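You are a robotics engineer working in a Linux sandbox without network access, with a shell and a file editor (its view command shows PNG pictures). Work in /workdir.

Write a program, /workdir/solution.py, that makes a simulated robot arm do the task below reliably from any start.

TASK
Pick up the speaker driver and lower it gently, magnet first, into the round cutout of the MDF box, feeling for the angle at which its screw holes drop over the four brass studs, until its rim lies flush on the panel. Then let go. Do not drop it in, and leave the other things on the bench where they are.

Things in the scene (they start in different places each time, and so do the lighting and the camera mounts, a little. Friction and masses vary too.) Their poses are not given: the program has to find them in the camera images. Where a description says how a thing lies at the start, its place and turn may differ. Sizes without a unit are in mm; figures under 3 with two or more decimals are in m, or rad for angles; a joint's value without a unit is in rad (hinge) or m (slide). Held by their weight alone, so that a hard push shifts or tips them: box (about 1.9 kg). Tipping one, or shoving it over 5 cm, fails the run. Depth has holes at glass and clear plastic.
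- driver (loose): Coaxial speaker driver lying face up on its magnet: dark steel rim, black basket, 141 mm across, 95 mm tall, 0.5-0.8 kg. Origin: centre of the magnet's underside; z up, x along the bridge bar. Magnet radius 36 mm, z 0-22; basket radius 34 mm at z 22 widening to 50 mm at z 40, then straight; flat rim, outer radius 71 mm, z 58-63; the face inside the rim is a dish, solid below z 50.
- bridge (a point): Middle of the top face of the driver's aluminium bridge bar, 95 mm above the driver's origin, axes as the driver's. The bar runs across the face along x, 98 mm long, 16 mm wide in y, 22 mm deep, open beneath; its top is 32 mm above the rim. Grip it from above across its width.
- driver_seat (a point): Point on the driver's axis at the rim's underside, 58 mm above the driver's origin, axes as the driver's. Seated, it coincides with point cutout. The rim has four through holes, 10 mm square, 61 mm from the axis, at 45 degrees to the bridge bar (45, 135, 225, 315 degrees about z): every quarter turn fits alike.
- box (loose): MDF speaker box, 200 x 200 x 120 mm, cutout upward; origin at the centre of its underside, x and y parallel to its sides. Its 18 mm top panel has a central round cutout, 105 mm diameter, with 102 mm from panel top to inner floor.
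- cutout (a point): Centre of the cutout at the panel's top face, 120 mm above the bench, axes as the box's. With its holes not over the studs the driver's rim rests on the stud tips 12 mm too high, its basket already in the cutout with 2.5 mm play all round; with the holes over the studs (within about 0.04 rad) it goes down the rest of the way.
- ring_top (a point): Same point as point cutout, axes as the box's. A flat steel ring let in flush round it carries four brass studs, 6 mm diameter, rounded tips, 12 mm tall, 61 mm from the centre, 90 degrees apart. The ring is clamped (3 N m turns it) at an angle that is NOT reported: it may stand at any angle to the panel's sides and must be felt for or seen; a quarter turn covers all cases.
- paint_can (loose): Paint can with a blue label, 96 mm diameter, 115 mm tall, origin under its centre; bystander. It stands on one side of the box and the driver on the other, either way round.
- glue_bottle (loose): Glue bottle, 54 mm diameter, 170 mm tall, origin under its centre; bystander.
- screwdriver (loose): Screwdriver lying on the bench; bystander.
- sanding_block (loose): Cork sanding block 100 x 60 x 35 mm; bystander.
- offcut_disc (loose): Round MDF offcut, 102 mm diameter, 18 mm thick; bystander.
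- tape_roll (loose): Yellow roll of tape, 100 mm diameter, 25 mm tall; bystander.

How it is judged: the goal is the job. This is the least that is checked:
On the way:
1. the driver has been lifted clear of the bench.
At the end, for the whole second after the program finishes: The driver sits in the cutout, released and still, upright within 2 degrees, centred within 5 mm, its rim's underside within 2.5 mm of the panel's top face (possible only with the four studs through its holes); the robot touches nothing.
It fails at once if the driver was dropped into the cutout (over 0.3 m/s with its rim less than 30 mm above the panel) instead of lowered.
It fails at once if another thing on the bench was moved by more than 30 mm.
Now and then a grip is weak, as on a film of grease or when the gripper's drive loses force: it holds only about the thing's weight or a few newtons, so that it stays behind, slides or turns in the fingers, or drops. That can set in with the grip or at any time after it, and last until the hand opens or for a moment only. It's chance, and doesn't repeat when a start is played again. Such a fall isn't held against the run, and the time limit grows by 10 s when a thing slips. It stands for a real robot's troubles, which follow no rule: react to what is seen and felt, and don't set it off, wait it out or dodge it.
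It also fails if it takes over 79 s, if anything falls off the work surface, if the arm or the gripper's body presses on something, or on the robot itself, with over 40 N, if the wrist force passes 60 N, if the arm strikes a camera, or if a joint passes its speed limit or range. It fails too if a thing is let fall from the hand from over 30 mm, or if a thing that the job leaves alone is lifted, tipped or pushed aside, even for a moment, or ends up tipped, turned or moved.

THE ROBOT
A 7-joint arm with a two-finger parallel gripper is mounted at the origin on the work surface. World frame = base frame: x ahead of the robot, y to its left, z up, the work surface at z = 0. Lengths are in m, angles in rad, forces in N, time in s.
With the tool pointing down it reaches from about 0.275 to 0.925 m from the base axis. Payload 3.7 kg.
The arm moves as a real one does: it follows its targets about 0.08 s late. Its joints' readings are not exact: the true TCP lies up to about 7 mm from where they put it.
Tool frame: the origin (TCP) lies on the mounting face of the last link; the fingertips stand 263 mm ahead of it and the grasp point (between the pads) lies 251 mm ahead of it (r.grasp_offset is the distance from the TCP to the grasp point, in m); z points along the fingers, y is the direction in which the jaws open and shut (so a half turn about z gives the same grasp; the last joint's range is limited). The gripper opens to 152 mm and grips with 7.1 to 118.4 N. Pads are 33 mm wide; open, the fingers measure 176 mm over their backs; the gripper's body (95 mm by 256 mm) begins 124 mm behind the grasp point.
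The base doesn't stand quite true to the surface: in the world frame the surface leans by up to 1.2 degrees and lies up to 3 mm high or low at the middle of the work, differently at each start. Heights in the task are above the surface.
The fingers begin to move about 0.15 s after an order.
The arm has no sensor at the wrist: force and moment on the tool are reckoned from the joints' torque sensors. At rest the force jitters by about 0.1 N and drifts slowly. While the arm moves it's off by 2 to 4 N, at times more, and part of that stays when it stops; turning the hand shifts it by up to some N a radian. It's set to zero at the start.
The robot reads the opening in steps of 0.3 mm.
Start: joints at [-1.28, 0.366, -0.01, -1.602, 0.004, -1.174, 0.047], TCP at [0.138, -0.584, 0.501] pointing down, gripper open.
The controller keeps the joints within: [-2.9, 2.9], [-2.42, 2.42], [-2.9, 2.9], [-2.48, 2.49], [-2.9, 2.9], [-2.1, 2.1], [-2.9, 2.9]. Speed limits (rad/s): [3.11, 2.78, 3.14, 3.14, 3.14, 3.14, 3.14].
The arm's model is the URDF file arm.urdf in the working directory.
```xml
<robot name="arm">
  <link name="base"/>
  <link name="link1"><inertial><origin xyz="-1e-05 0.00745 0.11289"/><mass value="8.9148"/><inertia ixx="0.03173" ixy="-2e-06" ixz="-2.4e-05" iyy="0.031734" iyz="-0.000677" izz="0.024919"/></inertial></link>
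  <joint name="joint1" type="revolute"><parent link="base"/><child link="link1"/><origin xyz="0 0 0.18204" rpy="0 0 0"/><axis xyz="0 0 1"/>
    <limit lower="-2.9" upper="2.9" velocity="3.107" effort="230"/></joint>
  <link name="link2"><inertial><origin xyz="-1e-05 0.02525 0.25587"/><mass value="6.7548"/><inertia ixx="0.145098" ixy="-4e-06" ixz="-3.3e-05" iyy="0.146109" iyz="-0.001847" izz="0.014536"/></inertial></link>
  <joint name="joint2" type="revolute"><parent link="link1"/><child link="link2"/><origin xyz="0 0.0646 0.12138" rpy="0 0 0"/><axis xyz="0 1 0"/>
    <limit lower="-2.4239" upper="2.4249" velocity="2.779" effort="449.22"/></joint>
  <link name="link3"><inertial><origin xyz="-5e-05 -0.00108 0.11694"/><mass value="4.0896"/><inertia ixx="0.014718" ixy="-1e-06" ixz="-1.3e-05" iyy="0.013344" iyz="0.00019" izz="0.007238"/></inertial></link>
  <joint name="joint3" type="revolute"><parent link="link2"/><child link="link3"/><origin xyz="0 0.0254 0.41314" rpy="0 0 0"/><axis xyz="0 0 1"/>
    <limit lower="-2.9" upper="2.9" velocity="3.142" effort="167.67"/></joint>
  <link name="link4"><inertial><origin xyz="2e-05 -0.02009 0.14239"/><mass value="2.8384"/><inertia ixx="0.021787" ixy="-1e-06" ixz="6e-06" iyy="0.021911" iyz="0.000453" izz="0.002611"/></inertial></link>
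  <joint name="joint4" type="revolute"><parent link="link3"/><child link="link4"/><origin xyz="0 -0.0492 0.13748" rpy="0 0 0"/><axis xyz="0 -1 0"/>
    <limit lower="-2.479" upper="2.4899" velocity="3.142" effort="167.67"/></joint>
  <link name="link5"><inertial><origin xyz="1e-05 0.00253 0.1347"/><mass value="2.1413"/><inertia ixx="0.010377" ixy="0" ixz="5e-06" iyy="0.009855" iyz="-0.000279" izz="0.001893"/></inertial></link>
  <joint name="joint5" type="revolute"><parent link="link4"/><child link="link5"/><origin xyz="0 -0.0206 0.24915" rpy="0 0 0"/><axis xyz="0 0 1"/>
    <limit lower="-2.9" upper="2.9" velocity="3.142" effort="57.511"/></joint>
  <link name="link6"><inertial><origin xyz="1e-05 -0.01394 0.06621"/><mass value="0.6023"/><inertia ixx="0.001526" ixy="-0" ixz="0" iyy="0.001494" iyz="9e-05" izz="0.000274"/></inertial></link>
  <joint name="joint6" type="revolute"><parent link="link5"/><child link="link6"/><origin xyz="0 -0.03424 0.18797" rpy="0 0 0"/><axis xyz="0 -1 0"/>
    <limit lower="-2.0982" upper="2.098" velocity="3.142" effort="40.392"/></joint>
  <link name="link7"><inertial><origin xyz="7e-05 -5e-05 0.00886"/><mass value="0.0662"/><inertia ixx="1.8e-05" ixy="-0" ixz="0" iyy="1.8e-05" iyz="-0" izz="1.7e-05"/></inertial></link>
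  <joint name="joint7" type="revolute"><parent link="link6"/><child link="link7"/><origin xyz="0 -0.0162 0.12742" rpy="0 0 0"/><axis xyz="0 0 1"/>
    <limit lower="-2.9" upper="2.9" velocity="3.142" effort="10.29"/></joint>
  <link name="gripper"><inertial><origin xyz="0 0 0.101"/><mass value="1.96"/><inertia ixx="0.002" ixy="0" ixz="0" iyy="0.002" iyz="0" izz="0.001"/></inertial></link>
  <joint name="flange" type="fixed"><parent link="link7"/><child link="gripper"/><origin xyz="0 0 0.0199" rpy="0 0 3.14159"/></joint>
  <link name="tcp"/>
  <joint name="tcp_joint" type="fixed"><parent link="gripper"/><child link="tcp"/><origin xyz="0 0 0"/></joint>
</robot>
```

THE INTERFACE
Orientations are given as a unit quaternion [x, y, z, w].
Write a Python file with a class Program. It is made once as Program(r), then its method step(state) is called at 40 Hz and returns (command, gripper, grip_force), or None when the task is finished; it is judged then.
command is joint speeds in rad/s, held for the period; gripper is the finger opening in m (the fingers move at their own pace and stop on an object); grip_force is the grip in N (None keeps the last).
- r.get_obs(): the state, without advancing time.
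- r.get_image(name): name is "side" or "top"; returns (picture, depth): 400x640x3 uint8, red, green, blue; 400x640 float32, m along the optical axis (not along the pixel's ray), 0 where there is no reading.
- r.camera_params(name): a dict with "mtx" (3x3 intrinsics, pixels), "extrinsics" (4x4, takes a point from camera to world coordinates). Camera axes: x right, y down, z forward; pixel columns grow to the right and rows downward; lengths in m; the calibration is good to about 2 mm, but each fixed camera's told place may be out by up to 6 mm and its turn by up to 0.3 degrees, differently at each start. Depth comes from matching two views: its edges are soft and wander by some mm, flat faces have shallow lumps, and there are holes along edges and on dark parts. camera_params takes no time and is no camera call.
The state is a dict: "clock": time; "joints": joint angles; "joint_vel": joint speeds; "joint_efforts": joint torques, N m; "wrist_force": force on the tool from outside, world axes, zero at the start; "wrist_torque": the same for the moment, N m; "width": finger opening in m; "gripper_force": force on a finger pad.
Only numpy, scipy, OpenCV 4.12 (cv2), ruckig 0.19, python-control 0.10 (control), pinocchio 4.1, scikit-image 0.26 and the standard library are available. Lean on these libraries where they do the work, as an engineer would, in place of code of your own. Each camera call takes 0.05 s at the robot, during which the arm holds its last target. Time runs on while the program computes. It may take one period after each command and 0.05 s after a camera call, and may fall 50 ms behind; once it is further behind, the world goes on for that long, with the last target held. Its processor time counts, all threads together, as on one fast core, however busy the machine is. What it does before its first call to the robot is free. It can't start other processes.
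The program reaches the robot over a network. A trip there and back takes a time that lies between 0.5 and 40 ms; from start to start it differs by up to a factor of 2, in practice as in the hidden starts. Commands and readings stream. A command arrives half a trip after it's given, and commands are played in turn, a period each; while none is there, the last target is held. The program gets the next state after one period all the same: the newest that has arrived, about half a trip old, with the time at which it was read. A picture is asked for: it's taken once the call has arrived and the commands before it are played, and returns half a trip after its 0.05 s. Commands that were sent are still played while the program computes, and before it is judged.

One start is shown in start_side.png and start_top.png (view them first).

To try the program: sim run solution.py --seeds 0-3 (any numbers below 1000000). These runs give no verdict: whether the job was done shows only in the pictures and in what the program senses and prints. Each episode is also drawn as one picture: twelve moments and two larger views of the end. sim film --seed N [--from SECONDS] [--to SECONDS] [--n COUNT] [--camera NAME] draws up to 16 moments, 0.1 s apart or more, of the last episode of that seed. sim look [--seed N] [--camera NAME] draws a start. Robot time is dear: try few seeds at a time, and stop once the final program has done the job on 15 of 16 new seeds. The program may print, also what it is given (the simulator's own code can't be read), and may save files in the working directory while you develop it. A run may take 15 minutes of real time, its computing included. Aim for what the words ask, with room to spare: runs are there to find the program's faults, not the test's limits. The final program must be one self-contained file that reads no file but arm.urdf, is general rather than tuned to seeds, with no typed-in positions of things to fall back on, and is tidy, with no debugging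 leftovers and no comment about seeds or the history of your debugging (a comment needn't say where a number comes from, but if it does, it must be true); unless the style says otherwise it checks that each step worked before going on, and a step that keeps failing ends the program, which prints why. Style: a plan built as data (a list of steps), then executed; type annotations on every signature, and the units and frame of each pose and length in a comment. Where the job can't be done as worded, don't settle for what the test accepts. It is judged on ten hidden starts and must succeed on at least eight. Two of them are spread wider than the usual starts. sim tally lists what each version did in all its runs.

View /workdir/start_side.png

View /workdir/start_top.png

```bash
cd /workdir; ls -la; sim --help; sim run --help; sim look --help; sim film --help; nproc; python -V
```

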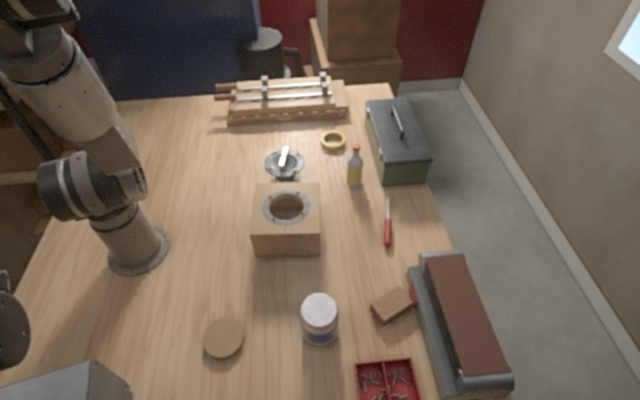

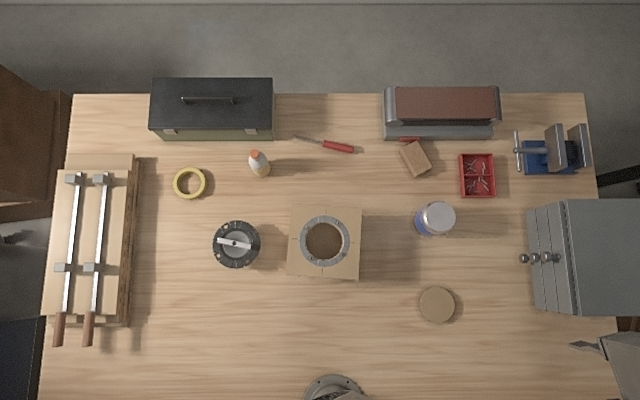

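```text
total 656
drwxr-xr-x  3 agent agent   4096 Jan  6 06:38 .
drwxr-xr-x 23 root  root    4096 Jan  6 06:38 ..
-rw-r--r--  1 agent agent   3480 Jan  1  1970 arm.urdf
drwxr-xr-x  2 agent agent   4096 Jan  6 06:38 pics
-rw-r--r--  1 agent agent 320832 Jan  1  1970 start_side.png
-rw-r--r--  1 agent agent 331217 Jan  1  1970 start_top.png
usage: sim [-h] {run,look,film,tally} ...

positional arguments:
  {run,look,film,tally}

options:
  -h, --help            show this help message and exit
usage: sim run [-h] [--seeds SEEDS] [--film] program

positional arguments:
  program

options:
  -h, --help     show this help message and exit
  --seeds SEEDS
  --film
usage: sim look [-h] [--seed SEED] [--camera CAMERA]

options:
  -h, --help       show this help message and exit
  --seed SEED
  --camera CAMERA
usage: sim film [-h] [--seed SEED] [--from START] [--to STOP] [--n N]
                [--camera CAMERA]

options:
  -h, --help       show this help message and exit
  --seed SEED
  --from START
  --to STOP
  --n N
  --camera CAMERA
4
Python 3.13.15
```

```bash
cd /workdir; mkdir -p dev data; cat > dev/cap.py <<'E'
import numpy as np, pickle, time
class Program:
    def __init__(s,r):
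        s.r=r; s.n=0
    def step(s,st):
        r=s.r
        d={'state':st,'go':r.grasp_offset}
        for c in ('top','side'):
            d[c]=[r.get_image(c) for _ in range(4)]
            d[c+'_p']=r.camera_params(c)
        print(st, r.get_obs()['clock'], d['top_p'], d['side_p'], [a for a in dir(r) if a[0]!='_'])
        pickle.dump(d,open('/workdir/data/cap_%d.pkl'%int(time.time()*1000),'wb'))
        return None
E
sim run dev/cap.py --seeds 0-5; ls data pics
```

```text
seed 0: ran (1.87 s)
  peaks (forces smoothed over 0.04 s; joint_speed as a share of its limit): {'wrist_N': 0.05, 'joint_speed': 0.0}
  printed:
    {'clock': 0.0, 'joints': array([-1.2802192 ,  0.36683555, -0.00995593, -1.60257104,  0.00403474,
           -1.17377682,  0.04684864]), 'joint_vel': array([-0.00135884, -0.0005339 , -0.00104458, -0.00033842,  0.0008294 ,
            0.00285911,  0.00024251]), 'joint_efforts': array([-2.35390580e-01, -4.90449819e+01, -2.41270420e+00,  2.14467259e+01,
           -1.18527468e+00,  5.10870291e-02,  5.77245289e-03]), 'wrist_force': array([0., 0., 0.]), 'wrist_torque': array([-0.00228277, -0.00147658, -0.00343365]), 'gripper_force': 0.0, 'width': 0.152613} 0.5583 {'mtx': array([[397.55227021,   0.        , 316.21272824],
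           [  0.        , 397.55227021, 196.87169974],
           [  0.        ,   0.        ,   1.        ]]), 'extrinsics': array([[-0.02635016, -0.97972044,  0.19862914,  0.36163863],
           [-0.99956485,  0.02845775,  0.00776292,  0.03423335],
           [-0.01325803, -0.19833815, -0.98004398,  1.21764902],
           [ 0.        ,  0.        ,  0.        ,  1.        ]])} {'mtx': array([[376.82534843,   0.        , 319.08870711],
           [  0.        , 376.82534843, 197.82820226],
           [  0.        ,   0.        ,   1.        ]]), 'extrinsics': array([[ 0.99644972, -0.05907995,  0.05997927,  0.52115428],
           [-0.08411396, -0.72889343,  0.67944037, -0.72711497],
           [ 0.00357719, -0.68207326, -0.7312751 ,  0.92869268],
           [ 0.        ,  0.        ,  0.        ,  1.        ]])} ['PlanningError', 'camera_params', 'get_image', 'get_obs', 'grasp_offset']
seed 1: ran (1.8 s)
  peaks (forces smoothed over 0.04 s; joint_speed as a share of its limit): {'wrist_N': 0.03, 'joint_speed': 0.0}
  printed:
    {'clock': 0.0, 'joints': array([-1.2802171 ,  0.36686905, -0.01001644, -1.60259906,  0.0040334 ,
           -1.17368742,  0.04678674]), 'joint_vel': array([-0.00115332, -0.0001324 ,  0.00159038,  0.00108783,  0.00095065,
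            0.00137188,  0.00085093]), 'joint_efforts': array([ 7.85118575e-01, -4.94583142e+01, -1.97664868e+00,  2.13524315e+01,
           -1.08693561e+00,  1.59035806e-02,  5.82857745e-03]), 'wrist_force': array([0., 0., 0.]), 'wrist_torque': array([ 0.00338836, -0.00775242,  0.00229363]), 'gripper_force': 0.0, 'width': 0.152613} 0.4917 {'mtx': array([[397.55227021,   0.        , 316.21272824],
           [  0.        , 397.55227021, 196.87169974],
           [  0.        ,   0.        ,   1.        ]]), 'extrinsics': array([[-4.10958579e-02, -9.80793825e-01,  1.90668830e-01,
             3.64221922e-01],
           [-9.99126502e-01,  4.17860303e-02, -4.01115602e-04,
             5.97184648e-02],
           [-7.57388179e-03, -1.90518765e-01, -9.81654337e-01,
             1.23975182e+00],
           [ 0.00000000e+00,  0.00000000e+00,  0.00000000e+00,
             1.00000000e+00]])} {'mtx': array([[376.82534843,   0.        , 319.08870711],
           [  0.        , 376.82534843, 197.82820226],
           [  0.        ,   0.        ,   1.        ]]), 'extrinsics': array([[ 0.9932885 , -0.10601056,  0.04625717,  0.53613604],
           [-0.10994763, -0.74124256,  0.66217142, -0.70135837],
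           [-0.03590938, -0.66281312, -0.74792332,  0.95064224],
           [ 0.        ,  0.        ,  0.        ,  1.        ]])} ['PlanningError', 'camera_params', 'get_image', 'get_obs', 'grasp_offset']
seed 2: ran (1.82 s)
  peaks (forces smoothed over 0.04 s; joint_speed as a share of its limit): {'wrist_N': 0.08, 'joint_speed': 0.0}
  printed:
    {'clock': 0.0, 'joints': array([-1.28013892,  0.36686413, -0.00997541, -1.60257466,  0.00401228,
           -1.17367047,  0.04680778]), 'joint_vel': array([ 8.86067938e-04,  3.91807963e-04,  7.07174317e-04, -1.30923767e-03,
            8.95722348e-04,  6.99218447e-04,  8.39504555e-05]), 'joint_efforts': array([-4.74776173e-01, -4.89502796e+01, -2.51970201e+00,  2.14675301e+01,
           -1.20493847e+00,  5.96478633e-02, -1.06929859e-03]), 'wrist_force': array([0., 0., 0.]), 'wrist_torque': array([ 0.00085335,  0.00445197, -0.00242471]), 'gripper_force': 0.0, 'width': 0.152613} 0.5083 {'mtx': array([[397.55227021,   0.        , 316.21272824],
           [  0.        , 397.55227021, 196.87169974],
           [  0.        ,   0.        ,   1.        ]]), 'extrinsics': array([[-0.10979491, -0.97240425,  0.20585202,  0.35077588],
           [-0.99388359,  0.10987647, -0.01107115,  0.05809924],
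           [-0.01185266, -0.2058085 , -0.9785205 ,  1.24018199],
           [ 0.        ,  0.        ,  0.        ,  1.        ]])} {'mtx': array([[376.82534843,   0.        , 319.08870711],
           [  0.        , 376.82534843, 197.82820226],
           [  0.        ,   0.        ,   1.        ]]), 'extrinsics': array([[ 0.99466422, -0.06916293,  0.07654786,  0.5132826 ],
           [-0.1024418 , -0.74987773,  0.65359703, -0.71185886],
           [ 0.01219685, -0.65795128, -0.75296172,  0.95943718],
           [ 0.        ,  0.        ,  0.        ,  1.        ]])} ['PlanningError', 'camera_params', 'get_image', 'get_obs', 'grasp_offset']
seed 3: ran (1.8 s)
  peaks (forces smoothed over 0.04 s; joint_speed as a share of its limit): {'wrist_N': 0.05, 'joint_speed': 0.0}
  printed:
    {'clock': 0.0, 'joints': array([-1.28015346,  0.36686714, -0.00999015, -1.60257267,  0.00409524,
           -1.17370112,  0.04681759]), 'joint_vel': array([-6.32553979e-05,  9.59186025e-04, -3.70213209e-04, -5.14392361e-04,
            9.11617035e-05, -3.98423346e-04, -4.45696849e-04]), 'joint_efforts': array([-1.01046348e+00, -4.96776790e+01, -2.93060120e+00,  2.12885746e+01,
           -1.26258918e+00,  7.55495756e-03,  6.88493150e-03]), 'wrist_force': array([0., 0., 0.]), 'wrist_torque': array([-0.0022551 , -0.003135  , -0.00479396]), 'gripper_force': 0.0, 'width': 0.152613} 0.4917 {'mtx': array([[397.55227021,   0.        , 316.21272824],
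           [  0.        , 397.55227021, 196.87169974],
           [  0.        ,   0.        ,   1.        ]]), 'extrinsics': array([[ 0.02325692, -0.98110165,  0.19209028,  0.34357818],
           [-0.99966322, -0.02060929,  0.01577006,  0.0513855 ],
           [-0.01151319, -0.19239235, -0.98125054,  1.23550276],
           [ 0.        ,  0.        ,  0.        ,  1.        ]])} {'mtx': array([[376.82534843,   0.        , 319.08870711],
           [  0.        , 376.82534843, 197.82820226],
           [  0.        ,   0.        ,   1.        ]]), 'extrinsics': array([[ 0.99504306, -0.05347482,  0.08384363,  0.48189387],
           [-0.09584099, -0.74059814,  0.66507811, -0.69823449],
           [ 0.02652951, -0.66981702, -0.74205212,  0.92688435],
           [ 0.        ,  0.        ,  0.        ,  1.        ]])} ['PlanningError', 'camera_params', 'get_image', 'get_obs', 'grasp_offset']
seed 4: ran (1.82 s)
  peaks (forces smoothed over 0.04 s; joint_speed as a share of its limit): {'wrist_N': 0.03, 'joint_speed': 0.0}
  printed:
    {'clock': 0.0, 'joints': array([-1.28020494,  0.36687301, -0.01000022, -1.60254786,  0.00404179,
           -1.17370303,  0.04674972]), 'joint_vel': array([-0.00024406, -0.00079688, -0.00093425, -0.00010257,  0.00048838,
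            0.00028293, -0.00026359]), 'joint_efforts': array([ 6.24234112e-01, -6.65033991e+01, -2.10761495e+00,  2.12964646e+01,
           -1.11082150e+00,  1.04884791e-02, -2.44817563e-03]), 'wrist_force': array([0., 0., 0.]), 'wrist_torque': array([ 0.00890439, -0.0063955 ,  0.00956229]), 'gripper_force': 0.0, 'width': 0.152613} 0.5083 {'mtx': array([[397.55227021,   0.        , 316.21272824],
           [  0.        , 397.55227021, 196.87169974],
           [  0.        ,   0.        ,   1.        ]]), 'extrinsics': array([[ 0.09044183, -0.97636448,  0.19629741,  0.35937389],
           [-0.99588303, -0.08987396,  0.0118175 ,  0.04964307],
           [ 0.00610384, -0.19655806, -0.98047319,  1.24521807],
           [ 0.        ,  0.        ,  0.        ,  1.        ]])} {'mtx': array([[376.82534843,   0.        , 319.08870711],
           [  0.        , 376.82534843, 197.82820226],
           [  0.        ,   0.        ,   1.        ]]), 'extrinsics': array([[ 0.99936486, -0.03292567,  0.01362975,  0.5474071 ],
           [-0.03366165, -0.74671761,  0.66428887, -0.72612898],
           [-0.01169458, -0.66432576, -0.74735167,  0.96981725],
           [ 0.        ,  0.        ,  0.        ,  1.        ]])} ['PlanningError', 'camera_params', 'get_image', 'get_obs', 'grasp_offset']
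seed 5: ran (1.8 s)
  peaks (forces smoothed over 0.04 s; joint_speed as a share of its limit): {'wrist_N': 0.04, 'joint_speed': 0.0}
  printed:
    {'clock': 0.0, 'joints': array([-1.28016959,  0.36682827, -0.00999615, -1.60262776,  0.00405752,
           -1.17375698,  0.04674021]), 'joint_vel': array([-0.00070083, -0.00117333,  0.00058045,  0.00064252,  0.00083855,
           -0.0020499 , -0.00058353]), 'joint_efforts': array([-3.78837357e-01, -4.87017422e+01, -2.41573139e+00,  2.15168807e+01,
           -1.19808183e+00,  8.65007291e-02,  8.32748651e-03]), 'wrist_force': array([0., 0., 0.]), 'wrist_torque': array([-0.00075252,  0.00201427,  0.00322889]), 'gripper_force': 0.0, 'width': 0.152613} 0.4917 {'mtx': array([[397.55227021,   0.        , 316.21272824],
           [  0.        , 397.55227021, 196.87169974],
           [  0.        ,   0.        ,   1.        ]]), 'extrinsics': array([[-1.59946082e-02, -9.80739744e-01,  1.94663114e-01,
             3.54119025e-01],
           [-9.99871793e-01,  1.58356896e-02, -2.37264986e-03,
             4.91208861e-02],
           [-7.55672642e-04, -1.94676106e-01, -9.80867291e-01,
             1.22646433e+00],
           [ 0.00000000e+00,  0.00000000e+00,  0.00000000e+00,
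             1.00000000e+00]])} {'mtx': array([[376.82534843,   0.        , 319.08870711],
           [  0.        , 376.82534843, 197.82820226],
           [  0.        ,   0.        ,   1.        ]]), 'extrinsics': array([[ 0.99287291, -0.09891875,  0.06647161,  0.50377725],
           [-0.11755307, -0.72106846,  0.68281883, -0.72199151],
           [-0.019613  , -0.68576626, -0.72755753,  0.94044981],
           [ 0.        ,  0.        ,  0.        ,  1.        ]])} ['PlanningError', 'camera_params', 'get_image', 'get_obs', 'grasp_offset']
6 run
data:
cap_1799217537374.pkl
cap_1799217537709.pkl
cap_1799217537866.pkl
cap_1799217538416.pkl
cap_1799217543307.pkl
cap_1799217543340.pkl

pics:
```

```bash
cd /workdir; cat > dev/view.py <<'E'
import numpy as np, pickle, glob, cv2
def ortho(img,dep,p,cx,cy,z,half=0.1,res=0.0005):
    n=int(2*half/res); u=np.arange(n)*res-half
    X,Y=np.meshgrid(cx-u,cy-u,indexing='ij')
    P=np.stack([X,Y,np.full_like(X,z),np.ones_like(X)],-1)@np.linalg.inv(p['extrinsics']).T
    q=P[...,:3]@p['mtx'].T; q=(q[...,:2]/q[...,2:]).astype('f4')
    return cv2.remap(img,q[...,0],q[...,1],cv2.INTER_CUBIC)
def cloud(dep,p):
    v,u=np.mgrid[:400,:640]; K=p['mtx']
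    P=np.stack([(u-K[0,2])/K[0,0]*dep,(v-K[1,2])/K[1,1]*dep,dep],-1)
    return P@p['extrinsics'][:3,:3].T+p['extrinsics'][:3,3]
if __name__=='__main__':
  for cam in('top','side'):
    rows=[]
    for f in sorted(glob.glob('data/cap*')):
        d=pickle.load(open(f,'rb'))
        im,dep=d[cam][0]; z=cloud(dep,d[cam+'_p'])[...,2]
        c=cv2.applyColorMap(np.clip((z+.02)/.16*255,0,255).astype('u1'),cv2.COLORMAP_TURBO); c[dep==0]=0
        sl=(slice(130,340),slice(140,500)) if cam=='top' else (slice(110,360),slice(160,440))
        rows.append(np.vstack([im[sl][...,::-1],c[sl]]))
    o=np.vstack([np.hstack(rows[:3]),np.hstack(rows[3:])])
    cv2.imwrite(f'pics/{cam}.png',cv2.resize(o,None,fx=1.7,fy=1.7,interpolation=cv2.INTER_CUBIC))
E
python dev/view.py
```

View /workdir/pics/top.png

View /workdir/pics/side.png

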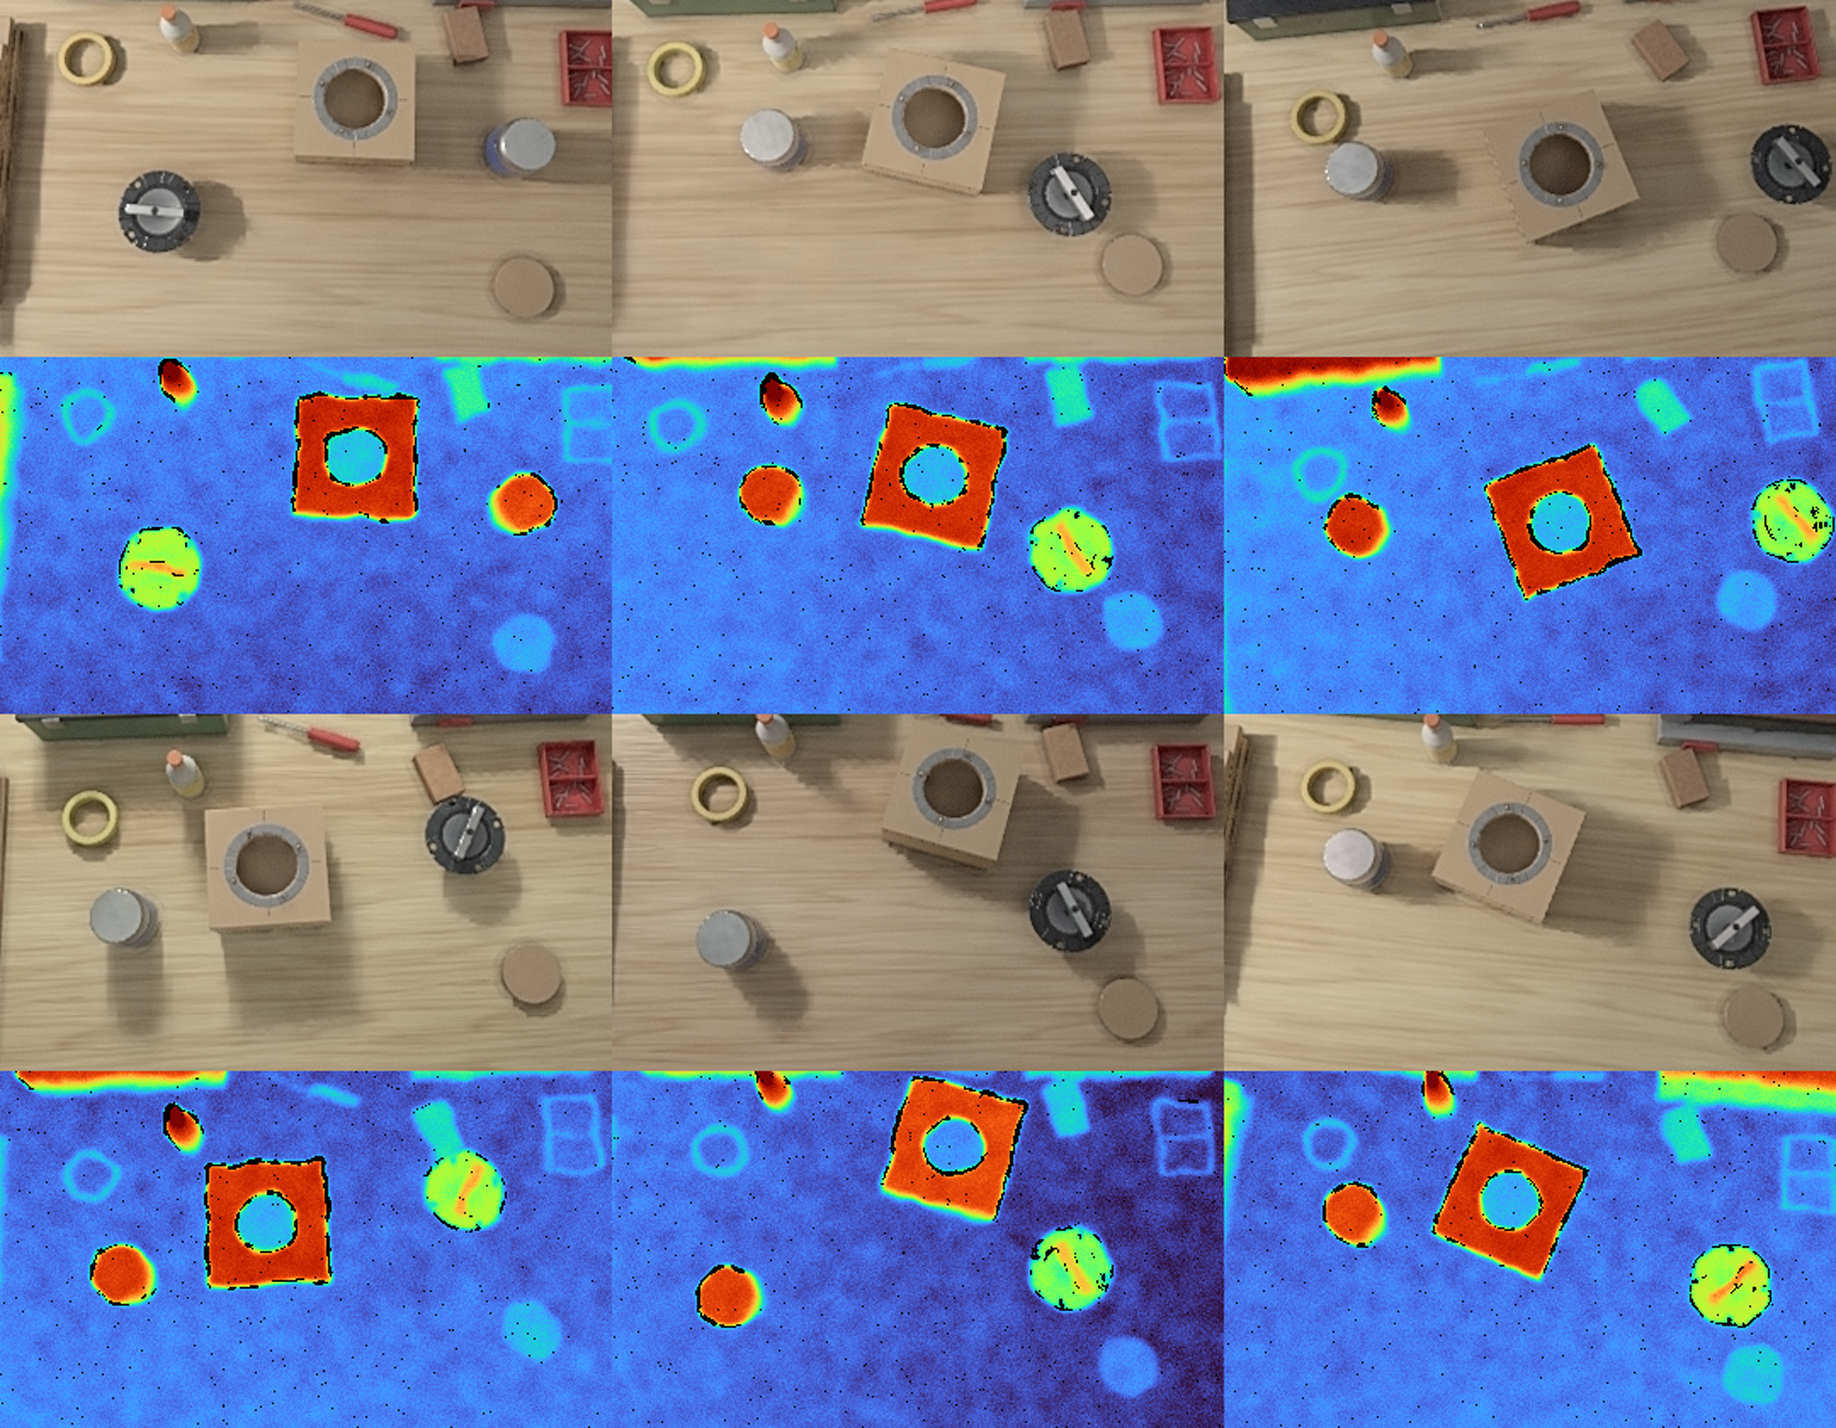

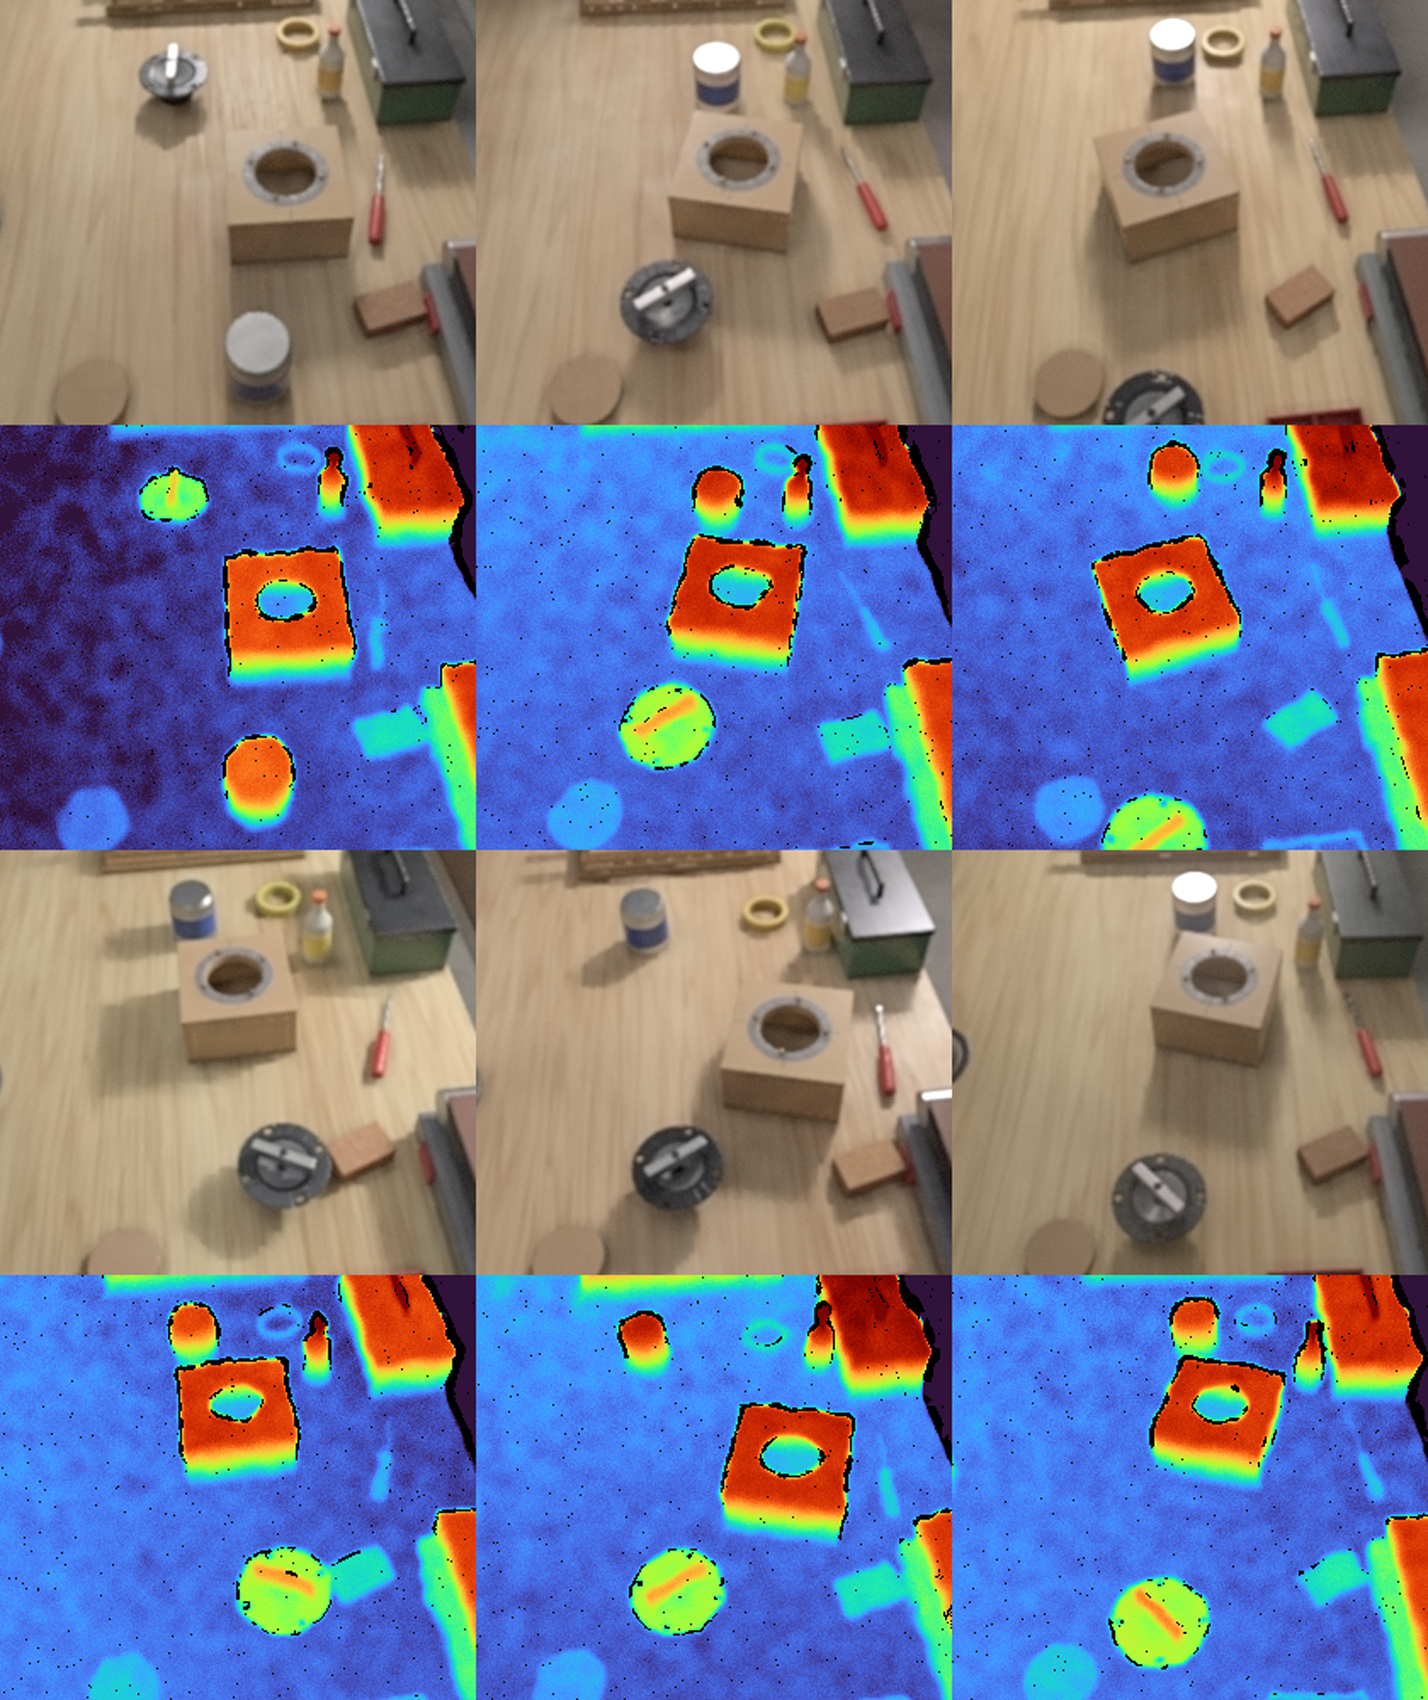

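```bash
cd /workdir; cat > dev/p1.py <<'E'
import numpy as np, pickle, glob, cv2,sys
sys.path.insert(0,'dev')
from view import *
def plane(P):
    P=P[::4,::4].reshape(-1,3); P=P[(abs(P[:,2])<.03)&(P[:,0]>.2)&(P[:,0]<.85)&(abs(P[:,1])<.5)]
    A=np.c_[P[:,:2],np.ones(len(P))]; m=np.ones(len(P),bool)
    for t in(.012,.008,.005,.004,.004):
        c=np.linalg.lstsq(A[m],P[m,2],rcond=None)[0]; m=abs(A@c-P[:,2])<t
    return c
rows=[]
for f in sorted(glob.glob('data/cap*')):
    d=pickle.load(open(f,'rb')); row=[]
    print(np.std([x[0].astype(float) for x in d['top']],0,ddof=1).mean(),np.median(np.std([x[1] for x in d['top']],0,ddof=1)))
    for cam in('top','side'):
        p=d[cam+'_p']; im=np.mean([x[0] for x in d[cam]],0).astype('f4'); dep=np.median([x[1] for x in d[cam]],0)
        P=cloud(dep,p); c=plane(P); h=P[...,2]-P[...,:2]@c[:2]-c[2]
        ok=(dep>0)&(P[...,0]>.3)&(P[...,0]<.78)&(abs(P[...,1])<.45)
        out=[]
        for lo,hi,z in((.11,.13,.12),(.045,.1,.063)):
            m=cv2.morphologyEx((ok&(h>lo)&(h<hi)).astype('u1'),cv2.MORPH_OPEN,np.ones((3,3)))
            n,l,s,_=cv2.connectedComponentsWithStats(m)
            best=None
            for k in np.argsort(-s[1:,4])[:4]+1:
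                (cx,cy),(a,b),_=cv2.minAreaRect(P[l==k][:,:2].astype('f4'))
                e=abs(a-(.2 if z>.1 else .14))+abs(b-(.2 if z>.1 else .14))
                if best is None or e<best[0]:best=(e,cx,cy,np.median(h[l==k]))
            _,cx,cy,hh=best; out.append(np.round(best,4))
            row.append(np.clip(ortho(im,dep,p,cx,cy,z+c@[cx,cy,1],.09,.0005),0,255).astype('u1')[...,::-1])
        print(cam,np.round(np.degrees(c[:2]),2),round(c@[.55,0,1],4),*out)
    rows.append(np.hstack(row))
cv2.imwrite('pics/o.png',np.vstack(rows))
E
python dev/p1.py
```

View /workdir/pics/o.png

```text
1.729425824794107 0.0030163843
top [1.18 0.13] 0.0025 [ 0.0088  0.5912 -0.0238  0.1195] [0.0089 0.3989 0.3115 0.0608]
side [1.25 0.03] -0.0079 [ 0.0159  0.5955 -0.016   0.1195] [0.0129 0.3994 0.3256 0.0628]
1.6385178717885955 0.0029620882
top [0.03 0.72] 0.0008 [0.0058 0.5794 0.0057 0.1197] [ 0.0136  0.452  -0.2261  0.0614]
side [-0.29  0.75] 0.0009 [0.0085 0.5726 0.0086 0.1201] [ 0.0047  0.4421 -0.2113  0.0617]
1.9192490452609396 0.0030812877
top [0.38 0.81] 0.003 [ 0.0097  0.4967 -0.007   0.1194] [ 0.0411  0.4606 -0.3998  0.0615]
side [0.49 0.91] 0.0004 [ 0.0092  0.4946 -0.0033  0.119 ] [ 0.0279  0.4607 -0.3915  0.0606]
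1.7897006073642387 0.0030330452
top [-1.    0.24] 0.0 [0.0103 0.5212 0.1168 0.1193] [ 0.0146  0.5728 -0.2329  0.0613]
side [-1.09 -0.09] -0.0006 [0.01   0.5299 0.1053 0.1185] [ 0.0057  0.5776 -0.239   0.0611]
1.8809602553912494 0.0030280873
top [-0.01  1.01] -0.0058 [ 0.0104  0.6462 -0.0253  0.1194] [ 0.0108  0.4375 -0.229   0.062 ]
side [0.07 1.11] 0.0027 [ 0.0152  0.6431 -0.024   0.1195] [ 0.0051  0.4384 -0.2174  0.0618]
1.7694930341964343 0.0031035454
top [-0.79 -0.21] 0.0012 [0.0092 0.5575 0.086  0.1199] [ 0.0162  0.4547 -0.3097  0.0615]
side [-0.8  -0.05] 0.0008 [0.0139 0.5583 0.0878 0.1195] [ 0.0038  0.4559 -0.3023  0.0609]
```

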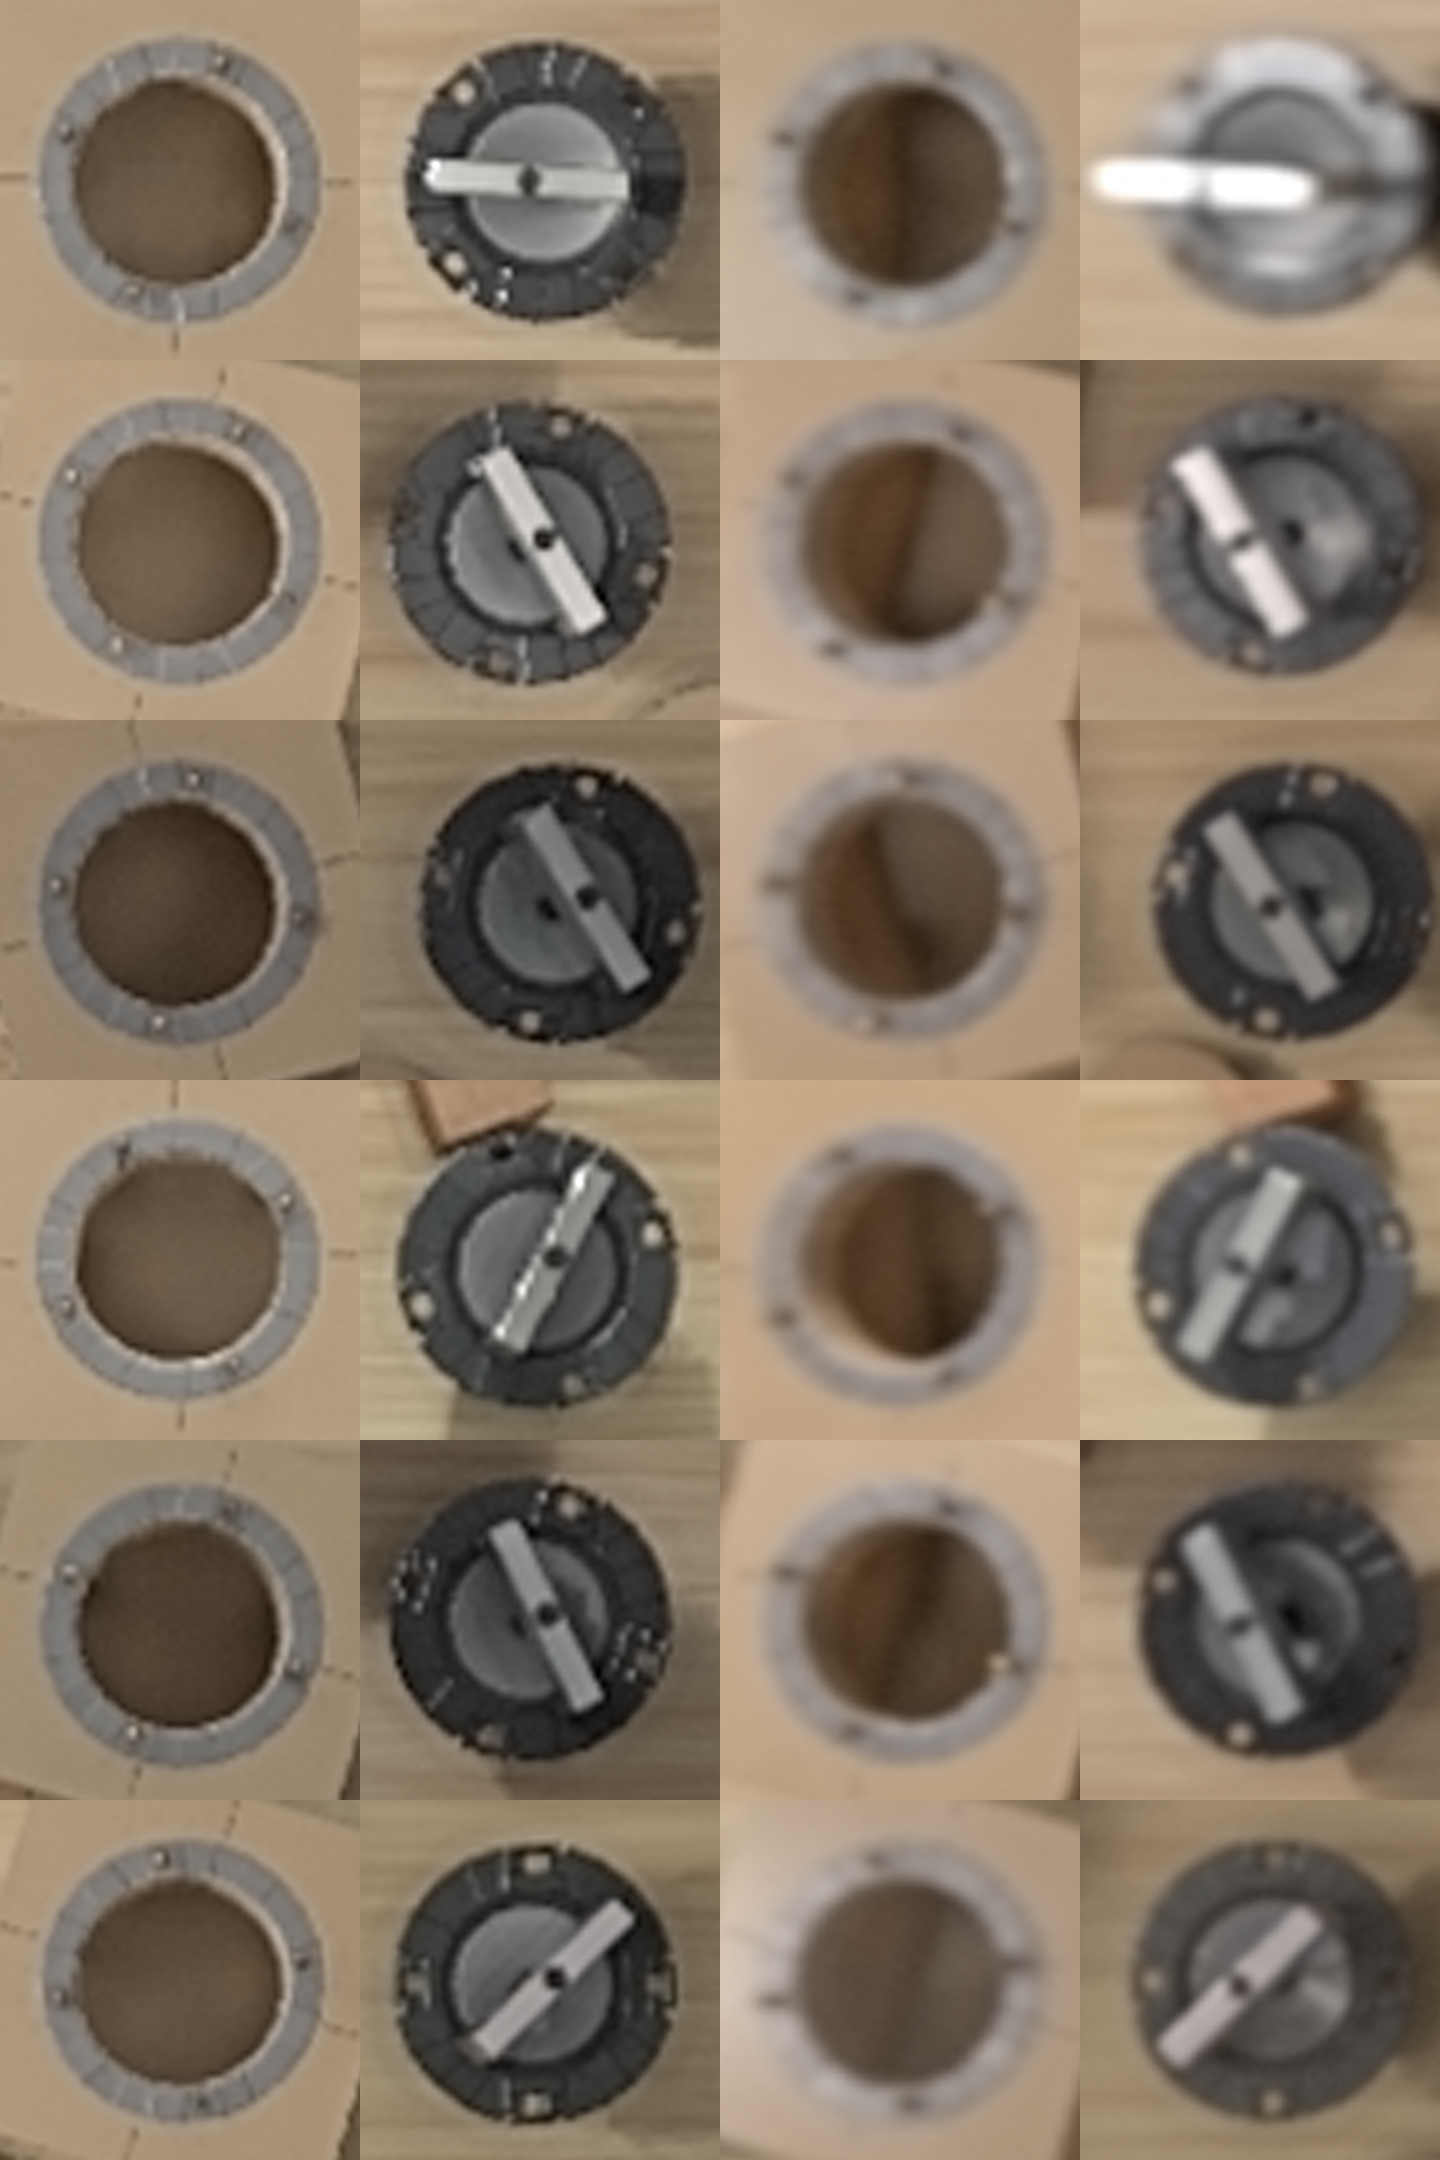

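```bash
cd /workdir; cat > dev/percep.py <<'E'
from __future__ import annotations
import numpy as np, cv2
from dataclasses import dataclass
from scipy import ndimage, optimize
from scipy.spatial.transform import Rotation
Array=np.ndarray
PANEL_Z=.12; RING_R=.071; STUD_R=.061; RIM_R=.0705; RIM_UNDER=.058; RIM_TOP=.063; BAR_TOP=.095
CELL=.004; MAP_LO=np.array([.15,-.65]); MAP_SHAPE=(200,325)
class Failure(Exception): pass
def pose(rot,pos):
    t=np.eye(4); t[:3,:3]=rot; t[:3,3]=pos; return t
def apply(t,p): return p@t[:3,:3].T+t[:3,3]
def spin(a): return Rotation.from_euler('z',a).as_matrix()
def polar(r,a,z=0.):
    return np.stack(np.broadcast_arrays(r*np.cos(a),r*np.sin(a),z),-1)
@dataclass
class View:
    colour:Array; depth:Array; mtx:Array; camera:Array
    def cloud(s):
        v,u=np.nonzero(s.depth); d=s.depth[v,u]
        return apply(s.camera,np.c_[(u-s.mtx[0,2])*d/s.mtx[0,0],(v-s.mtx[1,2])*d/s.mtx[1,1],d])
    def pixels(s,p):
        q=apply(np.linalg.inv(s.camera),p)@s.mtx.T
        return (q[...,:2]/q[...,2:]).astype('f4')
    def sample(s,p):
        q=s.pixels(p)
        return cv2.remap(s.colour,q.reshape(-1,q.shape[-2],2),None,cv2.INTER_CUBIC).reshape(p.shape)
def merge(shots):
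    c=np.mean([s[0] for s in shots],0,dtype='f4'); d=np.array([s[1] for s in shots]); n=(d>0).sum(0)
    return c,(d.sum(0)/np.maximum(n,1)).astype('f4')
def fit_bench(p):
    p=p[::7]; p=p[(abs(p[:,2])<.03)&(p[:,0]>.2)&(p[:,0]<.85)&(abs(p[:,1])<.5)]
    A=np.c_[p[:,:2]-[.55,0],np.ones(len(p))]; m=np.ones(len(p),bool)
    for t in(.012,.008,.005,.004,.004):
        c=np.linalg.lstsq(A[m],p[m,2],rcond=None)[0]; m=abs(A@c-p[:,2])<t
    return c
def bench_frame(c):
    rot=Rotation.from_rotvec([c[1],-c[0],0]).as_matrix()
    return pose(rot,np.array([.55,0,c[2]])-rot@[.55,0,0])
def height_map(p):
    ij=np.round((p[:,:2]-MAP_LO)/CELL).astype(int); ok=((ij>=0)&(ij<MAP_SHAPE)).all(1)
    h=np.full(MAP_SHAPE,-1.); np.maximum.at(h,tuple(ij[ok].T),p[ok,2]); return h
def band(mask,lo,hi):
    n=int(hi/CELL)+1; r=np.hypot(*np.mgrid[-n:n+1,-n:n+1])*CELL; k=((r>=lo)&(r<=hi)).astype('f4')
    return cv2.filter2D(mask.astype('f4'),-1,k/k.sum(),borderType=cv2.BORDER_CONSTANT)
def peak(s):
    ij=np.unravel_index(np.argmax(s),s.shape); return MAP_LO+CELL*np.array(ij),s[ij]
def spot_box(h):
    t=abs(h-PANEL_Z)<.012
    return peak(band(t,.06,.095)-band(t,0,.045)-band(t,.145,.16))
def spot_driver(h):
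    t=(h>.042)&(h<.104)
    return peak(band(t,0,.068)-band(t,.078,.095))
def fit_circle(view,frame,radius,thick=0.,reach=.012):
    ang=np.linspace(0,2*np.pi,120,endpoint=False); frame=frame.copy()
    for span in(reach,.005):
        eye=apply(np.linalg.inv(frame),view.camera[:3,3])
        z=np.where(polar(1,ang)@eye>0,-thick,0)
        r=radius+np.arange(-span-.004,span+.0041,.0005)
        c=view.sample(apply(frame,polar(r,ang[:,None],z[:,None])))
        g=ndimage.gaussian_filter1d(c[...,0]-c[...,2],3,axis=1,order=1)[:,8:-8]
        e=r[8:-8][g.argmax(1)]; ok=g.max(1)>.8
        A=np.c_[np.cos(ang),np.sin(ang),np.ones(120)]
        f=optimize.least_squares(lambda x:A[ok]@x+radius-e[ok],np.zeros(3),loss='cauchy',f_scale=.0007)
        frame[:3,3]+=frame[:3,:2]@f.x[:2]
    return frame[:3,3],(abs(f.fun)<.0015).sum()/120,f.x[2]
def stud_score(view,c):
    ang=np.arange(360)*np.pi/180
    col=np.mean([view.sample(c+polar(STUD_R+np.array([-.0015,0,.0015])[:,None],ang,z)) for z in(.003,.006,.009)],(0,1))
    out=[]
    for f in((col[:,0]-col[:,2])/col.sum(1),-col[:,2]/np.median(col[:,2])/3):
        f=ndimage.gaussian_filter1d(f,2,mode='wrap')-ndimage.median_filter(f,25,mode='wrap')
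        out.append(f.reshape(4,90).mean(0))
    return out
def bar_angle(view,c):
    ang=np.radians(np.arange(0,180,.5)); x=np.r_[-.044:-.01:.002,.012:.045:.002]
    def line(y):
        p=polar(x,ang[:,None])+polar(y,ang[:,None]+np.pi/2)+[*c[:2],BAR_TOP]
        return np.log(view.sample(p).mean(-1).clip(5)).mean(1)
    s=sum(line(y) for y in(-.0055,0,.0055))/3-(line(-.0105)+line(.0105))/2
    return ang[s.argmax()],s.max()
if __name__=='__main__':
    import pickle,glob,time
    import matplotlib; 
E
sed -i '/^if __name__/,$d' dev/percep.py
cat > dev/t1.py <<'E'
import sys;sys.path.insert(0,'dev')
from percep import *
import pickle,glob,time
np.set_printoptions(precision=4,suppress=True)
for f in sorted(glob.glob('data/cap*')):
    d=pickle.load(open(f,'rb')); t=time.time()
    for cam in('top','side'):
        p=d[cam+'_p']; v=View(*merge(d[cam][:3]),p['mtx'],p['extrinsics'])
        v.camera=np.linalg.inv(bench_frame(fit_bench(v.cloud())))@v.camera
        h=height_map(v.cloud()); b,sb=spot_box(h); dr,sd=spot_driver(h)
        c,q,dR=fit_circle(v,pose(np.eye(3),[*b,.12]),RING_R)
        e,q2,dR2=fit_circle(v,pose(np.eye(3),[*dr,.063]),RIM_R,.005)
        s=stud_score(v,c)
        print(cam,'box %.2f'%sb,c[:2],'%.2f %.4f'%(q,dR),'| drv %.2f'%sd,e[:2]-c[:2],'%.2f %.4f'%(q2,dR2),'| studs',[(int(x.argmax()),round(float(x.max()/x.std()),1),round(float(x.max()),3)) for x in s],'bar %.1f %.2f'%(np.degrees(bar_angle(v,e)[0]),bar_angle(v,e)[1]))
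    print(time.time()-t)
p=d['top_p']; v=View(*merge(d['top'][:3]),p['mtx'],p['extrinsics']); h=height_map(v.cloud())
cv2.imwrite('pics/h.png',cv2.resize(cv2.applyColorMap(np.clip(h/.4*255,0,255).astype('u1')[::-1,::-1],cv2.COLORMAP_TURBO),None,fx=3,fy=3,interpolation=0))
E
python dev/t1.py
```

View /workdir/pics/h.png

```text
top box 1.00 [ 0.5933 -0.022 ] 0.99 -0.0003 | drv 0.97 [-0.1941  0.3325] 0.89 -0.0009 | studs [(68, 4.1, 0.015), (67, 3.6, 0.035)] bar 87.0 0.65
side box 0.94 [ 0.5957 -0.0178] 0.87 0.0002 | drv 0.65 [-0.1929  0.3346] 0.51 -0.0013 | studs [(68, 4.0, 0.013), (68, 3.7, 0.046)] bar 88.0 0.31
0.14859461784362793
top box 1.00 [0.5786 0.0081] 0.98 0.0001 | drv 0.96 [-0.1284 -0.2272] 0.91 -0.0003 | studs [(61, 3.7, 0.011), (67, 3.4, 0.025)] bar 30.5 1.10
side box 0.90 [0.5712 0.008 ] 0.88 0.0003 | drv 0.89 [-0.127  -0.2272] 0.90 -0.0008 | studs [(61, 4.0, 0.014), (61, 3.7, 0.041)] bar 29.5 0.56
0.14157676696777344
top box 0.99 [ 0.496  -0.0036] 0.98 -0.0000 | drv 0.92 [-0.0369 -0.4055] 0.85 -0.0007 | studs [(85, 3.4, 0.009), (76, 3.2, 0.032)] bar 31.0 0.98
side box 0.93 [ 0.4961 -0.0017] 0.82 -0.0002 | drv 0.97 [-0.0358 -0.4046] 0.90 -0.0016 | studs [(83, 4.1, 0.017), (83, 3.7, 0.041)] bar 31.5 0.64
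0.12990808486938477
top box 0.99 [0.5201 0.1188] 0.98 -0.0002 | drv 0.93 [ 0.0474 -0.3502] 0.83 -0.0009 | studs [(26, 4.0, 0.015), (24, 3.5, 0.046)] bar 152.5 0.83
side box 0.87 [0.5254 0.1056] 0.81 0.0002 | drv 0.90 [ 0.0466 -0.3509] 0.73 -0.0016 | studs [(26, 4.0, 0.012), (25, 3.7, 0.031)] bar 152.0 0.55
0.13845300674438477
top box 1.00 [ 0.6437 -0.0234] 0.97 0.0001 | drv 0.96 [-0.2062 -0.1991] 0.80 -0.0006 | studs [(68, 3.9, 0.014), (70, 3.4, 0.034)] bar 26.0 1.23
side box 0.95 [ 0.6426 -0.0243] 0.93 -0.0001 | drv 0.92 [-0.2034 -0.2003] 0.80 -0.0017 | studs [(67, 4.0, 0.015), (67, 3.9, 0.039)] bar 28.0 0.58
0.13120388984680176
top box 1.00 [0.5553 0.0855] 0.99 -0.0002 | drv 0.96 [-0.1035 -0.3925] 0.91 -0.0007 | studs [(8, 4.1, 0.017), (6, 4.0, 0.052)] bar 134.0 1.00
side box 0.85 [0.555 0.087] 0.56 0.0001 | drv 0.95 [-0.1    -0.3944] 0.81 -0.0008 | studs [(9, 4.1, 0.011), (9, 3.8, 0.047)] bar 133.5 0.56
0.135725736618042
```

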